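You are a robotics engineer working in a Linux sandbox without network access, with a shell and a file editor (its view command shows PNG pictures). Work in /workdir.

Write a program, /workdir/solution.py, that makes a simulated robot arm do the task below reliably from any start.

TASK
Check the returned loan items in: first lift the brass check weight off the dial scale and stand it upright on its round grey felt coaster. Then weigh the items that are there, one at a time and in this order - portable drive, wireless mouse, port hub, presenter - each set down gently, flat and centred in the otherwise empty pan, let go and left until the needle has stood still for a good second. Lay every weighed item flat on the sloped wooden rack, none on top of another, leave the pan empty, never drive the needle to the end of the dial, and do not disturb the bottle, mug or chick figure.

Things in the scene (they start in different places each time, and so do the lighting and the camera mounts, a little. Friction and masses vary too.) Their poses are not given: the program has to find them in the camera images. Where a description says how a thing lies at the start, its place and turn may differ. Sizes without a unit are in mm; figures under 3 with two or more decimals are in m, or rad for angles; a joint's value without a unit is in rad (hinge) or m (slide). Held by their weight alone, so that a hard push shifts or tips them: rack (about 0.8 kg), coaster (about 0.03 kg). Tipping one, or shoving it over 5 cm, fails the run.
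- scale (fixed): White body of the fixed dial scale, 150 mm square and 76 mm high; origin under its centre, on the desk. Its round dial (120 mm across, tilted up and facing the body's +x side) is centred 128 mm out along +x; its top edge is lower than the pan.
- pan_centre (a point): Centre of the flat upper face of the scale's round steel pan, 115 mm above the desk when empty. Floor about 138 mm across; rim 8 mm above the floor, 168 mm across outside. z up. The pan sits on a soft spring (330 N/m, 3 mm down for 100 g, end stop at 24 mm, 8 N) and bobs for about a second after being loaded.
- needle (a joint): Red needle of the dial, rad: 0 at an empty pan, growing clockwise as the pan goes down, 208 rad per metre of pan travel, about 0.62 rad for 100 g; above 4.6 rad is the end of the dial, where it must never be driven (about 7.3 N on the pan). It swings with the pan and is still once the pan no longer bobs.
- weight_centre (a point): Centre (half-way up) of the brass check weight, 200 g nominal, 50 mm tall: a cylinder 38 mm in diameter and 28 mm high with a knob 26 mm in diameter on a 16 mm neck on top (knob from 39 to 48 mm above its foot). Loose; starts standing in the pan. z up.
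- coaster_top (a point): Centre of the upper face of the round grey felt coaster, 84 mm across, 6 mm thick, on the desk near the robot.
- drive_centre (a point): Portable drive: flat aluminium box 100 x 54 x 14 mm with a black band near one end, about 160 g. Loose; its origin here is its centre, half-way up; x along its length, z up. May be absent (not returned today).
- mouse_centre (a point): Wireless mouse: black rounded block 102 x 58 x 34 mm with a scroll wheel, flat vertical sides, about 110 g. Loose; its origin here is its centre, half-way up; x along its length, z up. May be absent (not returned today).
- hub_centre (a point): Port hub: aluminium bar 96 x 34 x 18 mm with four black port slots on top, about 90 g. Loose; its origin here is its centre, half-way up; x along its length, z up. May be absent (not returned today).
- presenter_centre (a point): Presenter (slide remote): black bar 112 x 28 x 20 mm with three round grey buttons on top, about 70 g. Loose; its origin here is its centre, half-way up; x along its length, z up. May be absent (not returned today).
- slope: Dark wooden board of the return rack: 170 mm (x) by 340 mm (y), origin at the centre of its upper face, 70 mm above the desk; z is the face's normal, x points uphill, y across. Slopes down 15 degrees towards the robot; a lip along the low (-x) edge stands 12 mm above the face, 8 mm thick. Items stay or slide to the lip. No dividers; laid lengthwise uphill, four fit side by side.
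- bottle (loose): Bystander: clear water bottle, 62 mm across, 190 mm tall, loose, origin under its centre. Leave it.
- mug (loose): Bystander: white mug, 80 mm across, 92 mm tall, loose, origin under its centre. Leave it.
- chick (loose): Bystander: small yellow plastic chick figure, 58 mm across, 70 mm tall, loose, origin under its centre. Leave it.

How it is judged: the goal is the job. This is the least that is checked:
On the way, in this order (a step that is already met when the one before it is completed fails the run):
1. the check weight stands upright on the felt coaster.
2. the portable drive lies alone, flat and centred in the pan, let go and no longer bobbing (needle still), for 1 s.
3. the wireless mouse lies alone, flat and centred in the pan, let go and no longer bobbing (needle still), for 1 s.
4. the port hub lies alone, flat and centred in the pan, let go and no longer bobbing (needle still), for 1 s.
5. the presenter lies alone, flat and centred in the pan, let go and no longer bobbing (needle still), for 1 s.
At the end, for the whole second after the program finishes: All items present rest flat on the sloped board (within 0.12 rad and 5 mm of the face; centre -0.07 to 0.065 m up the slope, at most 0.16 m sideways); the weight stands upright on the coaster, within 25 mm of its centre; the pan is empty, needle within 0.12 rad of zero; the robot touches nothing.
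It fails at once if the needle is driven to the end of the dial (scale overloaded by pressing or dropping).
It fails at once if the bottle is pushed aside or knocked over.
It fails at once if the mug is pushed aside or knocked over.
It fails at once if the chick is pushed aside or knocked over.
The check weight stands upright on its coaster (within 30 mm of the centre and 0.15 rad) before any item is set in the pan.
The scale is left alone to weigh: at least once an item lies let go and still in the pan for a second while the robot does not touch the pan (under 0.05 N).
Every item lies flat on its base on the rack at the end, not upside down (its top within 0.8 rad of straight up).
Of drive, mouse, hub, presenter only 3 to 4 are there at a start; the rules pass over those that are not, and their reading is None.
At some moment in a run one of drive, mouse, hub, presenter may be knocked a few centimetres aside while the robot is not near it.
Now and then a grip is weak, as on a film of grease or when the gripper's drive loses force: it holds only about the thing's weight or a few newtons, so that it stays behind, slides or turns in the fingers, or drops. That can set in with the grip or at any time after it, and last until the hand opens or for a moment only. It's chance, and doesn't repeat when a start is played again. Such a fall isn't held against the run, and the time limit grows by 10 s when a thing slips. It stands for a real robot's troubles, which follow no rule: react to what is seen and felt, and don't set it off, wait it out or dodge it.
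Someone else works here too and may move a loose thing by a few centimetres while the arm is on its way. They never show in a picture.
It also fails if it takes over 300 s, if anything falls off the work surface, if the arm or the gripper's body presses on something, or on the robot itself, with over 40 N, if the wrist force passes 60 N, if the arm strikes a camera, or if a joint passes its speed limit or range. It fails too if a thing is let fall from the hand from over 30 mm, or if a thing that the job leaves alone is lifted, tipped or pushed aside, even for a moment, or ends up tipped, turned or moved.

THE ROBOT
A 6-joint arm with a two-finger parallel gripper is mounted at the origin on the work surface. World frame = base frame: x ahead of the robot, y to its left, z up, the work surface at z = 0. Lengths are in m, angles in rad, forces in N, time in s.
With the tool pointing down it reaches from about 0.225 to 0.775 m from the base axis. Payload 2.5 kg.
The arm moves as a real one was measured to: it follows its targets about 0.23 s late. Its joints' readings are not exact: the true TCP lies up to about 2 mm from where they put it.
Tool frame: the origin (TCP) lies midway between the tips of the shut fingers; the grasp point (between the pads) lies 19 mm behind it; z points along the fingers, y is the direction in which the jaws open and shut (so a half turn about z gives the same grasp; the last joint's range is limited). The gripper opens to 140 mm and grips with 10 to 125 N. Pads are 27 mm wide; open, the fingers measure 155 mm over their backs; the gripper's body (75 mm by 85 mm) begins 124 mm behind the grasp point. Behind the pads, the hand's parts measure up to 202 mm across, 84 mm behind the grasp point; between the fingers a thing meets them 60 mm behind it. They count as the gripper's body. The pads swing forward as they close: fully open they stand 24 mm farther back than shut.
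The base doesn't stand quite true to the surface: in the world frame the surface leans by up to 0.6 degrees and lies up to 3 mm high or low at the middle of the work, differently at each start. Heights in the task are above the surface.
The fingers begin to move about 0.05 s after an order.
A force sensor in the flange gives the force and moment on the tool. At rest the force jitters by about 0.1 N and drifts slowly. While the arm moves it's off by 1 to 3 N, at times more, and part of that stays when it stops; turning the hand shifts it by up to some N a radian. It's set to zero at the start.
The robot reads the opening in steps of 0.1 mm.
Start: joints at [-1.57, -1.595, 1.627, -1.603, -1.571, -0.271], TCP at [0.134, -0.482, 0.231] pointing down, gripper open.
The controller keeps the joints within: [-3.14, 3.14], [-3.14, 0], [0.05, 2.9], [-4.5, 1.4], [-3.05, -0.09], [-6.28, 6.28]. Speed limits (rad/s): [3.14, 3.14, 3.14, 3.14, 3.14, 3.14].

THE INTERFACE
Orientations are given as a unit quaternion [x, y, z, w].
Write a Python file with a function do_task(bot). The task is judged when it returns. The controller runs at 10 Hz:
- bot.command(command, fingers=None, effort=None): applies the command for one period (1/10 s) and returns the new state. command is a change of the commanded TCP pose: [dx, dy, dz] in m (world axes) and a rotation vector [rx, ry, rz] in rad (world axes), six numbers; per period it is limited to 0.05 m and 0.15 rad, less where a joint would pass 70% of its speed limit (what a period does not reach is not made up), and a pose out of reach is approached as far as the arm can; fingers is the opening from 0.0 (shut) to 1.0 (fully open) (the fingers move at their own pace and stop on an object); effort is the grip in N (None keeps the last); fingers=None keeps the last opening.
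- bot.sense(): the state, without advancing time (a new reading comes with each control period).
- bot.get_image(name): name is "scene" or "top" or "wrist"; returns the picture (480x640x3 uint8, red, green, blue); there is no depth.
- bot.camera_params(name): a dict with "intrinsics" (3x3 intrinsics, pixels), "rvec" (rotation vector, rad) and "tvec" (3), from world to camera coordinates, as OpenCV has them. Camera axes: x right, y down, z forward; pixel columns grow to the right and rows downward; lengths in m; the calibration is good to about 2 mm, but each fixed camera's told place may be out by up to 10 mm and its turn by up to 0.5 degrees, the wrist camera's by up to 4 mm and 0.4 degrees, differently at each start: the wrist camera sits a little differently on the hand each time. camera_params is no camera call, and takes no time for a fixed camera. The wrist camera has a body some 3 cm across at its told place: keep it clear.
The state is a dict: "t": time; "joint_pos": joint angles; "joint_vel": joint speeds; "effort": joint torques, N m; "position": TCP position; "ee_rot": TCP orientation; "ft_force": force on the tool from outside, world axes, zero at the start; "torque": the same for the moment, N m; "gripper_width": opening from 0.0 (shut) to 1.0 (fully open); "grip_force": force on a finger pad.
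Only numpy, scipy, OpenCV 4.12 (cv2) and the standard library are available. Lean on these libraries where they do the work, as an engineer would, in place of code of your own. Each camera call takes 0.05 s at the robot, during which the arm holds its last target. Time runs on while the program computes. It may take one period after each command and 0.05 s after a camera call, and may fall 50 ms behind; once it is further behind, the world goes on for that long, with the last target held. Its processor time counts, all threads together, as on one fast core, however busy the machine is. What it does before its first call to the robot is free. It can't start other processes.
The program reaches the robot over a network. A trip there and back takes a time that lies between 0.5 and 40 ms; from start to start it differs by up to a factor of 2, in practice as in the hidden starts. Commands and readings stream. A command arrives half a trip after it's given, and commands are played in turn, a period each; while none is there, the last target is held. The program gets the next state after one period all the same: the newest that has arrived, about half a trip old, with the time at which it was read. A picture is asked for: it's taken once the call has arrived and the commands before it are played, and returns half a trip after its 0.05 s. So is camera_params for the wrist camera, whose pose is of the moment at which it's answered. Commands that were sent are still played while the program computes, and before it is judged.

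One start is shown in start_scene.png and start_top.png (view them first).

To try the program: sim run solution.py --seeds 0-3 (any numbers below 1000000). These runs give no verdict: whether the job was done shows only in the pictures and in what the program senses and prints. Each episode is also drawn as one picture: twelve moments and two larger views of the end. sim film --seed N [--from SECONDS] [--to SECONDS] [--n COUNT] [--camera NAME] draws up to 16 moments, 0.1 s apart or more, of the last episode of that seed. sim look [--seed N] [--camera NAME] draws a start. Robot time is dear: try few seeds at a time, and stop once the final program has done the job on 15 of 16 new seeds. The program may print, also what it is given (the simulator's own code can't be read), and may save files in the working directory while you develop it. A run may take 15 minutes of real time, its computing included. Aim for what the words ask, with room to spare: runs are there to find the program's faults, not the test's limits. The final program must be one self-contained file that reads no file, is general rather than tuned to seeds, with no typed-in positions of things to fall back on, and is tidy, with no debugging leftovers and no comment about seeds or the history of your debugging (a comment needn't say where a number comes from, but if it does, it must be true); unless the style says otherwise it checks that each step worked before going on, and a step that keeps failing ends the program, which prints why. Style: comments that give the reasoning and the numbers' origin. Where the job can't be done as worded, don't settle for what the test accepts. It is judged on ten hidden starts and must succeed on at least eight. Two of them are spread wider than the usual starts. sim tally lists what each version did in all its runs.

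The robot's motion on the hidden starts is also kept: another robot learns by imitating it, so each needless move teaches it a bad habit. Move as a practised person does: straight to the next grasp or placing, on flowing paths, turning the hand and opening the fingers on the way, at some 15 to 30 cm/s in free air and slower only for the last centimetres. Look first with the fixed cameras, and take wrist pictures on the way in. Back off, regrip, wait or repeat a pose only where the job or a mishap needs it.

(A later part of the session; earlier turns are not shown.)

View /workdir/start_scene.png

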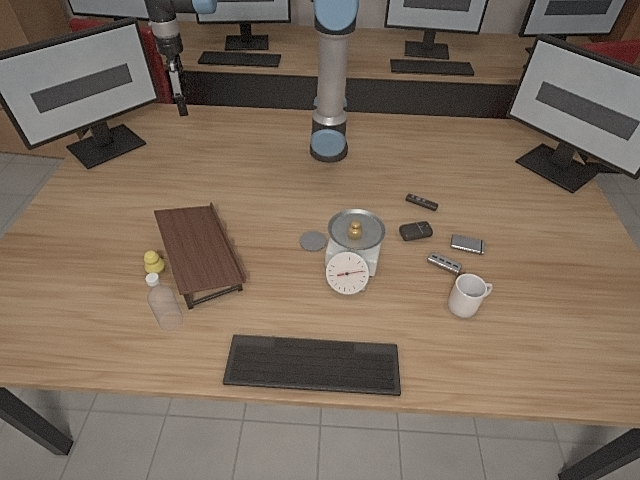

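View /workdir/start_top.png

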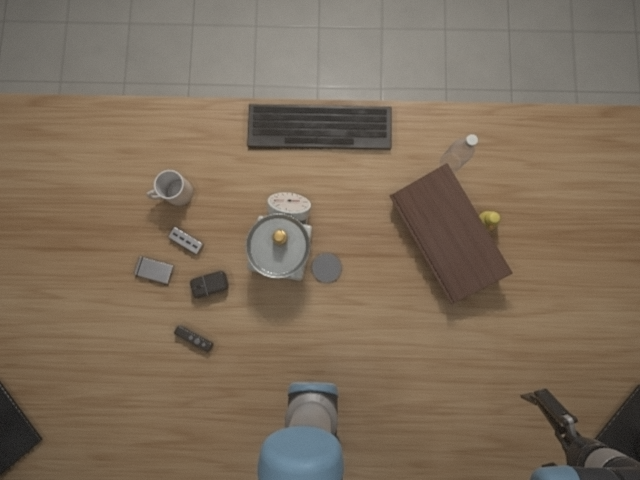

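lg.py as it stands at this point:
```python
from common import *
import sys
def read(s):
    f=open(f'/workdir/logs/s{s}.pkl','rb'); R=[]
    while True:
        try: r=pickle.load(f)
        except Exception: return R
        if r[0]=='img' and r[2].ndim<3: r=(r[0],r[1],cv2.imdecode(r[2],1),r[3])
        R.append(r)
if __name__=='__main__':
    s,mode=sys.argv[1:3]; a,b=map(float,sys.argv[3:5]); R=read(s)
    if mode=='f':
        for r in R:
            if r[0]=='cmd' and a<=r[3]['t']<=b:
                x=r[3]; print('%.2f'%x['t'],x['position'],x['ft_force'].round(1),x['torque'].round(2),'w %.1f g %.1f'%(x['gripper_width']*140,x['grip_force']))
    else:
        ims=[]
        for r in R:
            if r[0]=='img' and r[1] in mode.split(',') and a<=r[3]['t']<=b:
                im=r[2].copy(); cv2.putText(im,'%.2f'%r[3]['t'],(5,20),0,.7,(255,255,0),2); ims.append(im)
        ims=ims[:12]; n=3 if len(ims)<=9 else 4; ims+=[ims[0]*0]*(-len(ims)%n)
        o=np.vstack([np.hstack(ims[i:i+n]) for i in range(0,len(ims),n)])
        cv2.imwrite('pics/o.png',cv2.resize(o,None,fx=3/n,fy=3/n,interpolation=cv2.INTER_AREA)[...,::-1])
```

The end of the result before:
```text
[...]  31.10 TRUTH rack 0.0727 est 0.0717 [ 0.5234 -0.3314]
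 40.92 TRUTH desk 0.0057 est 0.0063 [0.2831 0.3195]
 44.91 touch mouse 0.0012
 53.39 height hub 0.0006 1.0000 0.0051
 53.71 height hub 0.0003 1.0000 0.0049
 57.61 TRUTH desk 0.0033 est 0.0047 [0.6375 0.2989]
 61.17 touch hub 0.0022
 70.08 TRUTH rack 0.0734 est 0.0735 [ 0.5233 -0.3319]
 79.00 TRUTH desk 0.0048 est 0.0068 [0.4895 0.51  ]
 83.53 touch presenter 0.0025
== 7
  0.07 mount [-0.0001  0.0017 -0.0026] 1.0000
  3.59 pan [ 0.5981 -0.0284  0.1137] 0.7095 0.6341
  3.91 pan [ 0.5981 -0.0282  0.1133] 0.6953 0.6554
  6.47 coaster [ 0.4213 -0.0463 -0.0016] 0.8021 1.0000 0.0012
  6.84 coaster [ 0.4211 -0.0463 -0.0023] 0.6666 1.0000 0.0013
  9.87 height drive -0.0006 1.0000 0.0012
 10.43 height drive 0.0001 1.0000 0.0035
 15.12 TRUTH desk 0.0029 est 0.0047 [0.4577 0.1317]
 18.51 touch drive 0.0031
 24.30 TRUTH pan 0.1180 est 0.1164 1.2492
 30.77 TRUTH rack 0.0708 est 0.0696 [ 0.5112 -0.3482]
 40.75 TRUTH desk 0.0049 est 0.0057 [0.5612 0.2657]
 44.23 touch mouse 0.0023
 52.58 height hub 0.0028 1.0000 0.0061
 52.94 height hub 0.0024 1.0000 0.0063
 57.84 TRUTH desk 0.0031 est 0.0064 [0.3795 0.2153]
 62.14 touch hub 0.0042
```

```bash
cd /workdir; python3 lg.py 4 f 14.9 20; python3 lg.py 7 f 64.3 70; tail -32 logs/s5.txt | head -18; python3 lg.py 5 wrist 76 90; sim film --seed 4 --from 15.5 --to 17 --n 12 --camera wrist; sim film --seed 7 --from 65.5 --to 67.2 --n 12 --camera wrist
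```

View /workdir/pics/o.png

View /workdir/pics/film_31_3.png

```text
14.98 [0.3406 0.2633 0.0056] [ 0.3  1.3 -0.2] [ 0.06 -0.01 -0.01] w 78.0 g 0.0
15.08 [0.3406 0.2633 0.0064] [ 0.   0.7 -0.2] [ 0.05 -0.01 -0.  ] w 70.1 g 0.0
15.18 [0.3407 0.2634 0.0069] [2.7 1.4 0.9] [ 0.14 -0.72  0.  ] w 53.0 g 16.5
15.28 [0.3406 0.2633 0.007 ] [ 0.5  1.2 -0.5] [ 0.07 -0.08 -0.01] w 53.0 g 16.6
15.38 [0.3405 0.2633 0.007 ] [ 0.3  1.4 -1.4] [ 0.05  0.   -0.01] w 53.0 g 16.5
15.48 [0.3404 0.2632 0.0081] [-0.5  1.3 -2.1] [ 0.05  0.   -0.01] w 53.0 g 16.1
15.58 [0.3403 0.2632 0.0124] [-0.4  1.7 -2.2] [ 0.06  0.01 -0.01] w 52.9 g 16.1
15.68 [0.3406 0.2633 0.0217] [-0.5  1.2 -0.4] [0.06 0.03 0.  ] w 38.6 g 0.0
64.33 [ 0.5981 -0.0282  0.1224] [-1.9  1.6 -0.5] [0.05 0.04 0.03] w 57.1 g 0.0
64.49 [ 0.5981 -0.0282  0.1224] [-2.   1.5 -0.1] [0.04 0.03 0.02] w 57.1 g 0.0
64.66 [ 0.5981 -0.0282  0.1223] [-1.7  1.5 -0.1] [0.04 0.04 0.02] w 57.1 g 0.0
64.83 [ 0.5981 -0.0282  0.1223] [-1.4  1.3 -0. ] [0.04 0.03 0.02] w 57.1 g 0.0
64.92 [ 0.5978 -0.0282  0.1212] [-1.5  1.4 -0.1] [0.05 0.02 0.03] w 57.1 g 0.0
65.03 [ 0.5973 -0.0281  0.1195] [-1.6  1.5  0.4] [0.03 0.03 0.02] w 57.1 g 0.0
65.12 [ 0.5971 -0.0281  0.1186] [-1.4  1.  -0.2] [0.03 0.02 0.01] w 51.2 g 0.0
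65.22 [ 0.597  -0.0281  0.1182] [-1.8 -0.9 -1. ] [-0.39  0.07  0.03] w 32.9 g 19.9
65.33 [ 0.5969 -0.0281  0.118 ] [-1.1  1.3  0.6] [ 0.05 -0.04  0.02] w 32.9 g 20.2
65.42 [ 0.5969 -0.028   0.1179] [-1.5  0.8  0.5] [ 0.04 -0.06  0.01] w 32.9 g 20.0
65.53 [ 0.5968 -0.028   0.1189] [-1.3  0.9 -0.7] [ 0.05 -0.    0.01] w 33.8 g 4.9
65.62 [ 0.5967 -0.028   0.1228] [-1.6  1.4 -1.1] [0.09 0.01 0.02] w 33.8 g 4.0
65.72 [ 0.5966 -0.0286  0.1309] [-1.7  1.7 -1.1] [0.15 0.   0.02] w 33.8 g 2.7
65.83 [ 0.5955 -0.0315  0.141 ] [-1.3  2.  -0.8] [0.15 0.   0.02] w 18.1 g 0.0
 82.11 route 0.0320 0.0800 0.0650 0.0320
 84.28 needle -0.0081 0.0359 0.0174 -1.4324
 84.44 needle -0.0119 0.0237 0.0124 -0.2998
 84.60 needle -0.0048 0.0162 0.0074 0.1382
 84.77 needle -0.0022 0.0103 0.0024 0.3600
 84.93 needle -0.0056 0.0050 -0.0021 0.5944
 85.09 needle 0.0708 0.0006 -0.0021 -0.2224
 85.26 needle 0.4539 -0.0014 -0.0021 0.5810
 85.26 touch presenter 0.0008
 86.08 see presenter pan  [ 0.0245 -0.0013  0.    ] -0.0188 0.6987
 86.30 rack [ 0.5732 -0.3396  0.0689] -1.2008 0.8434 1.0000 0.0662
 86.30 see drive rack fixed [0.0021 0.0018 0.    ] 0.0055 0.6466
 86.30 see mouse rack fixed [-0.0364  0.      0.    ] -1.5665 0.4766
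 86.35 see hub rack fixed [-0.0096  0.0016 -0.    ] -0.0904 0.6038
 87.83 weigh presenter [0.4813 0.441  0.4254 0.4161 0.415  0.4154 0.4158 0.4193 0.4281 0.414  0.4182 0.4189 0.4144 0.4132]
 87.83 PRINT Traceback (most recent call last):
  File "/workdir/dev.py", line 1422, in do_task
    try: _real(B)
picture: /workdir/pics/part_0_4.png
picture: /workdir/pics/part_1_7.png
```

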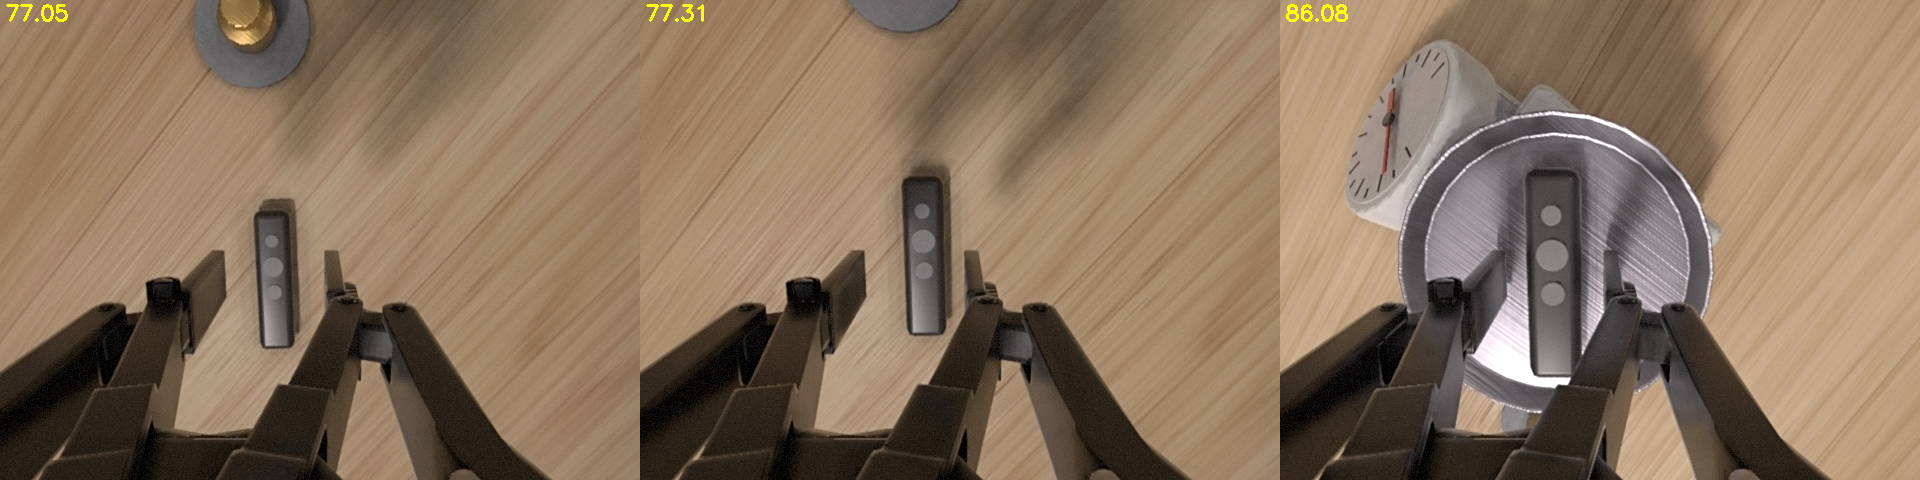

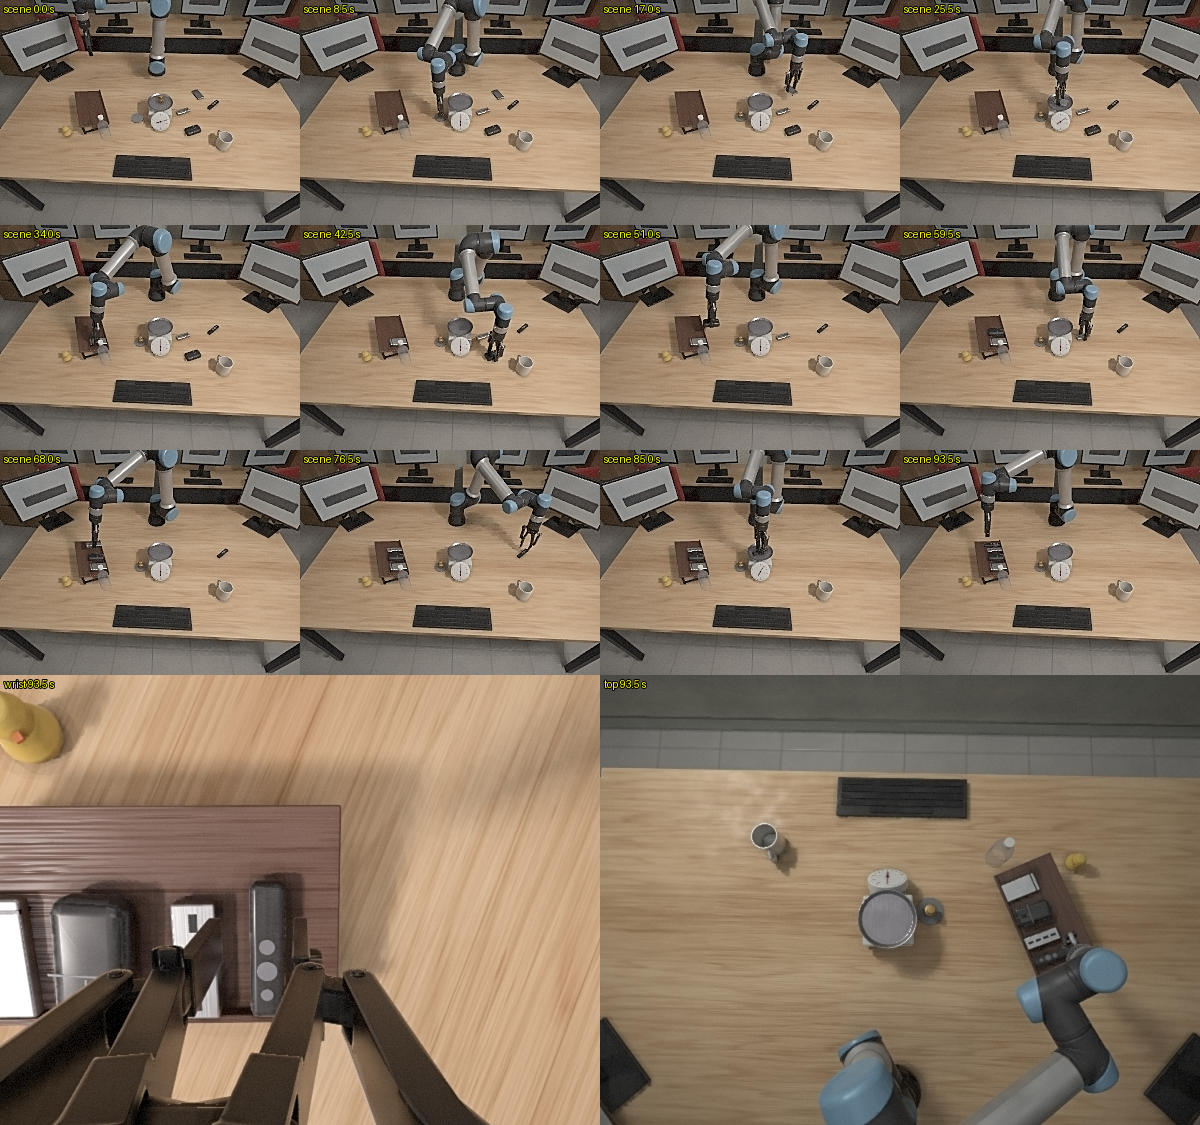

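View /workdir/pics/part_0_4.png

View /workdir/pics/part_1_7.png

```bash
cd /workdir; for s in 3 5 6 7; do echo == $s; grep -E "see .* (rack|pan)|rack \[|route" logs/s$s.txt; done
```

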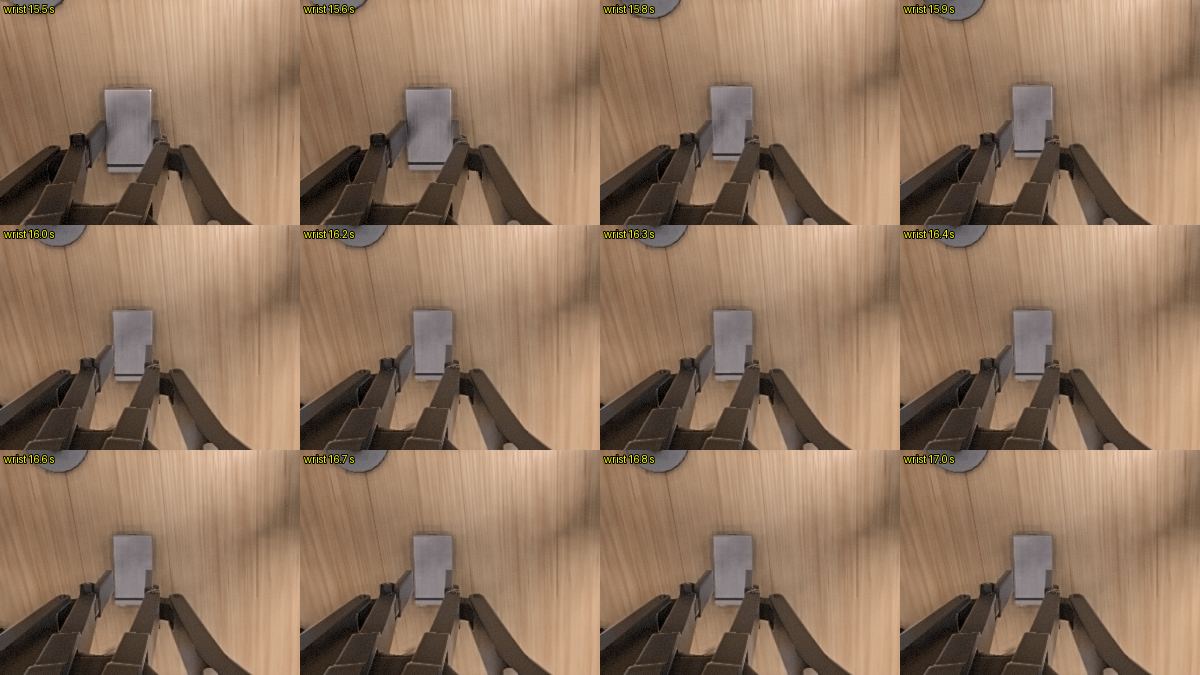

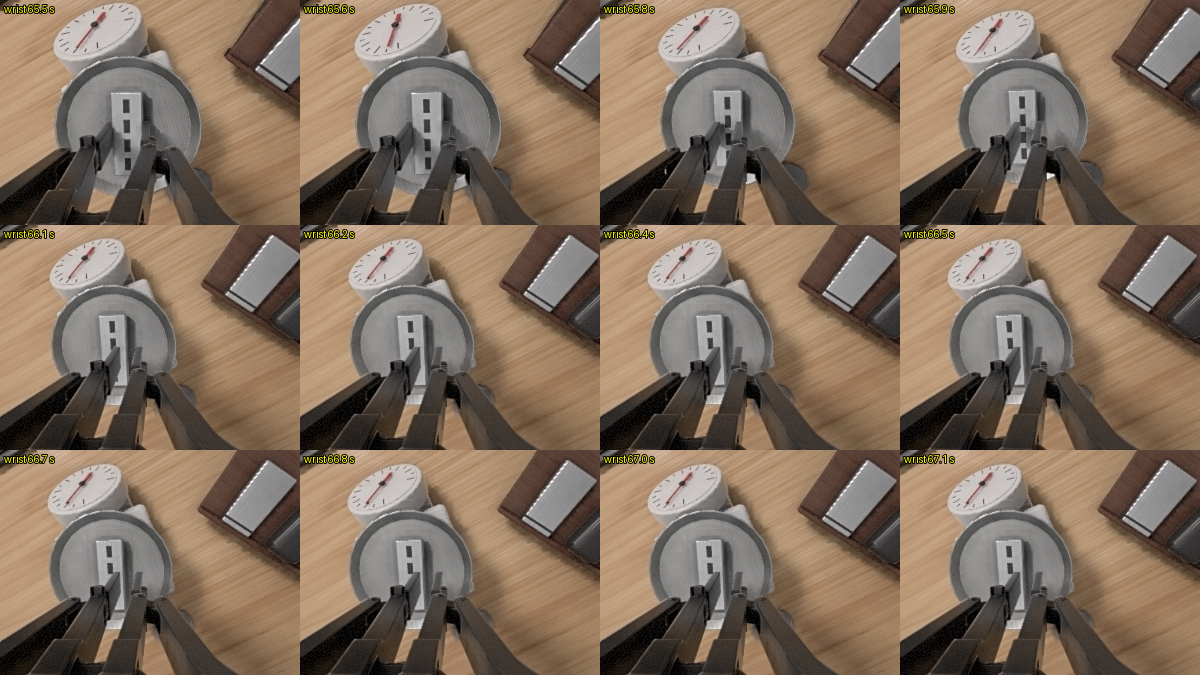

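```text
== 3
  0.40 rack [ 0.5156 -0.4341  0.07  ] -1.1732 0.8730 0.7584 0.0700
  0.81 route 0.0000 0.0000 0.1400 0.0600
  4.94 route 0.0320 0.0800 0.1400 0.0540
  6.31 route 0.0000 0.0000 0.0895 0.0300
  8.04 route 0.0820 0.1380 0.1400 0.0320
 16.02 route 0.0200 0.0600 0.0650 0.0320
 20.09 see drive pan  [-0.0028 -0.0024  0.    ] -0.0122 0.9400
 20.32 rack [ 0.5178 -0.4252  0.067 ] -1.1730 0.8586 0.6961 0.0668
 25.67 route 0.0320 0.0800 0.0900 0.0370
 27.93 rack [ 0.5198 -0.4345  0.0613] -1.1712 0.5975 0.9904 0.0668
 27.93 route 0.0000 0.0000 0.0530 0.0250
 33.73 route 0.0820 0.1620 0.1400 0.0520
 42.72 route 0.0440 0.1000 0.0850 0.0440
 46.93 see mouse pan  [ 0.0025 -0.0003  0.    ] 0.0749 0.8118
 47.15 rack [ 0.5203 -0.4295  0.0653] -1.1883 0.8484 0.8480 0.0668
 47.15 see drive rack fixed [-0.0154  0.0009 -0.    ] 0.0115 0.7021
 49.23 route 0.0200 0.0600 0.0700 0.0250
 51.36 rack [ 0.5212 -0.4333  0.0622] -1.1786 0.7033 0.9740 0.0668
 51.36 see drive rack  [-0.0019 -0.0046 -0.    ] -0.0087 0.6143
 52.56 route 0.0420 0.0820 0.1400 0.0360
 60.08 route 0.0800 0.1600 0.0650 0.0320
 63.70 see hub pan  [-0.001  -0.0004  0.    ] 0.0001 0.9247
 63.98 rack [ 0.5201 -0.4288  0.0662] -1.1861 0.8261 0.8392 0.0661
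 63.98 see drive rack fixed [0.0025 0.0046 0.    ] 0.0063 0.6920
 63.98 see mouse rack fixed [-0.0412  0.0086  0.    ] 1.5553 0.4757
 65.61 route 0.0200 0.0600 0.0700 0.0250
 67.87 rack [ 0.5208 -0.4352  0.0627] -1.1781 0.5788 0.9782 0.0661
 67.87 see drive rack  [ 0.0004 -0.0051 -0.    ] 0.0067 0.6951
 67.87 see mouse rack  [-0.0127 -0.0037 -0.    ] 0.0116 0.5451
 72.07 route 0.0260 0.0660 0.1400 0.0380
 81.08 route 0.0200 0.0600 0.0650 0.0320
 85.58 see presenter pan  [-0.0003 -0.0008  0.    ] 0.0145 0.7119
 85.86 rack [ 0.521  -0.431   0.0667] -1.1742 0.8310 0.8011 0.0661
 85.86 see drive rack fixed [-0.0014  0.0055  0.    ] -0.0166 0.6911
 85.86 see mouse rack fixed [-0.0432  0.0087  0.    ] 1.5561 0.4753
 85.86 see hub rack fixed [-0.0136  0.0015  0.    ] -0.0049 0.6514
 87.47 route 0.0200 0.0600 0.0700 0.0250
 89.73 rack [ 0.5205 -0.4325  0.0654] -1.1783 0.5305 0.9566 0.0661
 89.73 see drive rack  [ 0.0027 -0.0281  0.    ] -0.0252 0.5723
 89.73 see mouse rack  [-0.0037 -0.0043  0.    ] -0.0571 0.5581
 89.78 see hub rack  [-0.0007 -0.0033 -0.    ] 0.0057 0.4670
== 5
  0.35 rack [ 0.5706 -0.342   0.07  ] -1.1973 0.8773 0.9724 0.0700
  0.72 route 0.0000 0.0000 0.1400 0.0600
  4.85 route 0.0320 0.0800 0.1200 0.0420
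  7.64 route 0.0580 0.0980 0.1400 0.0320
 14.07 route 0.0440 0.1000 0.0850 0.0440
 17.93 see drive pan  [-0.0023 -0.0015  0.    ] 0.0297 0.8985
 18.16 rack [ 0.5733 -0.3394  0.0696] -1.1984 0.8646 0.9994 0.0675
 23.59 route 0.0320 0.0800 0.0700 0.0250
 25.36 rack [ 0.5727 -0.3451  0.0742] -1.1916 0.5573 0.9886 0.0674
 25.36 route 0.0000 0.0000 0.0396 0.0250
 33.36 route 0.0220 0.0620 0.1400 0.0520
 43.18 route 0.0320 0.0800 0.0650 0.0320
 47.44 see mouse pan  [-0.0008 -0.0001  0.    ] 0.0729 0.7740
 47.67 rack [ 0.5725 -0.3367  0.0782] -1.2010 0.8275 0.9771 0.0675
 47.67 see drive rack fixed [-0.0116 -0.0064 -0.    ] 0.0053 0.6612
 49.44 route 0.0200 0.0600 0.0700 0.0250
 51.11 rack [ 0.5695 -0.346   0.075 ] -1.1963 0.4882 0.7476 0.0674
 51.11 see drive rack  [0.0055 0.0024 0.    ] 0.0061 0.7207
 51.11 route 0.0000 0.0000 0.0470 0.0250
 52.51 route 0.0420 0.0820 0.1400 0.0360
 60.93 route 0.0200 0.0600 0.0650 0.0320
 64.83 see hub pan  [-0.0004 -0.0005  0.    ] -0.0076 0.9060
 65.05 rack [ 0.5727 -0.3361  0.079 ] -1.2005 0.8251 0.8889 0.0663
 65.05 see drive rack fixed [-0.0053 -0.0028  0.    ] -0.0063 0.6528
 65.05 see mouse rack fixed [-0.0352  0.0103 -0.    ] -1.5595 0.4219
 66.82 route 0.0200 0.0600 0.0700 0.0250
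 68.58 rack [ 0.5781 -0.3483  0.0649] -1.1918 0.5140 0.9985 0.0662
 68.58 see drive rack  [-0.0026  0.0004 -0.    ] -0.0062 0.9110
 68.58 see mouse rack  [-0.003  -0.0098  0.    ] 0.0166 0.5966
 68.58 route 0.0000 0.0000 0.0569 0.0250
 73.98 route 0.0260 0.0660 0.1400 0.0380
 82.11 route 0.0320 0.0800 0.0650 0.0320
 86.08 see presenter pan  [ 0.0245 -0.0013  0.    ] -0.0188 0.6987
 86.30 rack [ 0.5732 -0.3396  0.0689] -1.2008 0.8434 1.0000 0.0662
 86.30 see drive rack fixed [0.0021 0.0018 0.    ] 0.0055 0.6466
 86.30 see mouse rack fixed [-0.0364  0.      0.    ] -1.5665 0.4766
 86.35 see hub rack fixed [-0.0096  0.0016 -0.    ] -0.0904 0.6038
== 6
  0.36 rack [ 0.5203 -0.3328  0.07  ] -1.1234 0.7715 0.7958 0.0700
  0.74 route 0.0000 0.0000 0.1400 0.0600
  4.96 route 0.0320 0.0800 0.1400 0.0540
  7.75 route 0.0820 0.1380 0.1400 0.0320
 15.78 route 0.0440 0.1000 0.0850 0.0440
 19.52 see drive pan  [-0.     -0.0008  0.    ] -0.0019 0.7812
 19.74 rack [ 0.5215 -0.3292  0.0722] -1.1130 0.6004 0.7236 0.0703
 25.34 route 0.0320 0.0800 0.0700 0.0250
 26.90 rack [ 0.5234 -0.3314  0.0677] -1.1398 0.4819 0.9578 0.0702
 31.50 route 0.0340 0.0820 0.1400 0.0520
 41.62 route 0.0320 0.0800 0.0650 0.0320
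 45.73 see mouse pan  [ 0.0001 -0.0004  0.    ] 0.0418 0.8979
 45.94 rack [ 0.5229 -0.3323  0.0717] -1.1285 0.6153 0.6939 0.0702
 45.99 see drive rack fixed [-0.0142  0.0038  0.    ] 0.0014 0.7405
 47.76 route 0.0200 0.0600 0.0700 0.0250
 49.33 rack [ 0.5228 -0.3337  0.0686] -1.1380 0.6495 0.9454 0.0702
 49.33 see drive rack  [-0.0003 -0.0005  0.    ] 0.0009 0.5764
 50.52 route 0.0420 0.0820 0.1400 0.0360
 58.31 route 0.0320 0.0800 0.0650 0.0320
 61.98 see hub pan  [-0.0014 -0.0002  0.    ] 0.0079 0.9443
 62.20 rack [ 0.523  -0.3324  0.0726] -1.1312 0.5900 0.6724 0.0705
 62.20 see drive rack fixed [-0.0007 -0.0002  0.    ] 0.0027 0.7260
 62.20 see mouse rack fixed [ 0.0054  0.0069 -0.    ] 0.0156 0.3243
 64.12 route 0.0200 0.0600 0.0700 0.0250
 65.88 rack [ 0.5233 -0.3319  0.0695] -1.1330 0.6261 0.9591 0.0705
 65.88 see drive rack  [ 0.0005 -0.0007  0.    ] -0.0083 0.6775
 65.88 see mouse rack  [ 0.0041 -0.0029 -0.    ] 0.0357 0.5251
 70.47 route 0.0260 0.0660 0.1400 0.0380
 79.70 route 0.0200 0.0600 0.0450 0.0200
 84.32 see presenter pan  [-0.0029 -0.0008  0.    ] 0.0068 0.7668
 84.53 rack [ 0.523  -0.3321  0.0735] -1.1296 0.5870 0.6725 0.0705
 84.53 see drive rack fixed [ 0.      0.0007 -0.    ] 0.0059 0.7208
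 84.53 see mouse rack fixed [0.0063 0.0067 0.    ] 0.0098 0.3094
 84.53 see hub rack fixed [-0.0136 -0.0002 -0.    ] 0.0010 0.5367
 86.63 route 0.0200 0.0600 0.0700 0.0250
 88.59 rack [ 0.5237 -0.33    0.0741] -1.1317 0.4990 0.9986 0.0705
 88.59 see drive rack  [ 0.0039 -0.0048  0.    ] -0.0114 0.5521
 88.59 see mouse rack  [ 0.0008 -0.0087 -0.    ] -0.0112 0.5453
 88.59 see hub rack  [-0.     0.022  0.   ] 0.0000 0.4114
== 7
  0.38 rack [ 0.5093 -0.3481  0.07  ] -1.0313 0.8470 0.9081 0.0700
  0.82 route 0.0000 0.0000 0.1400 0.0600
  5.11 route 0.0320 0.0800 0.1200 0.0420
  7.90 route 0.0580 0.0980 0.1400 0.0320
 15.82 route 0.0440 0.1000 0.0850 0.0440
 19.33 see drive pan  [-0.0005 -0.0017  0.    ] -0.0021 0.7769
 19.56 rack [ 0.5145 -0.3441  0.0714] -1.0340 0.5922 0.9325 0.0688
 25.00 route 0.0320 0.0800 0.0700 0.0250
 26.57 rack [ 0.5112 -0.3482  0.0656] -1.0366 0.4591 0.9730 0.0687
 31.17 route 0.0340 0.0820 0.1400 0.0520
 33.98 route 0.0000 0.0000 0.0712 0.0520
 41.45 route 0.0320 0.0800 0.0650 0.0320
 45.05 see mouse pan  [-0.0011 -0.0012  0.    ] -0.0059 0.8684
 45.27 rack [ 0.5148 -0.3446  0.0696] -1.0334 0.5973 0.9396 0.0688
 45.27 see drive rack fixed [0.0548 0.0349 0.    ] 0.0048 0.2778
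 47.06 route 0.0320 0.0800 0.0700 0.0250
 48.72 rack [ 0.5127 -0.3464  0.0655] -1.0345 0.6091 0.9908 0.0687
 48.72 see drive rack  [-0.0151 -0.0012  0.    ] -0.0021 0.5068
 49.92 route 0.0420 0.0820 0.1400 0.0360
 58.54 route 0.0320 0.0800 0.0850 0.0440
 62.96 see hub pan  [-0.0012 -0.0004  0.    ] -0.0085 0.9015
 63.18 rack [ 0.5148 -0.3447  0.0695] -1.0345 0.5862 0.9273 0.0686
 63.18 see drive rack fixed [0.0543 0.0353 0.    ] 0.0035 0.2866
 63.23 see mouse rack fixed [ 0.0065 -0.0084 -0.    ] 1.2757 0.3243
 65.33 route 0.0200 0.0600 0.0700 0.0250
```

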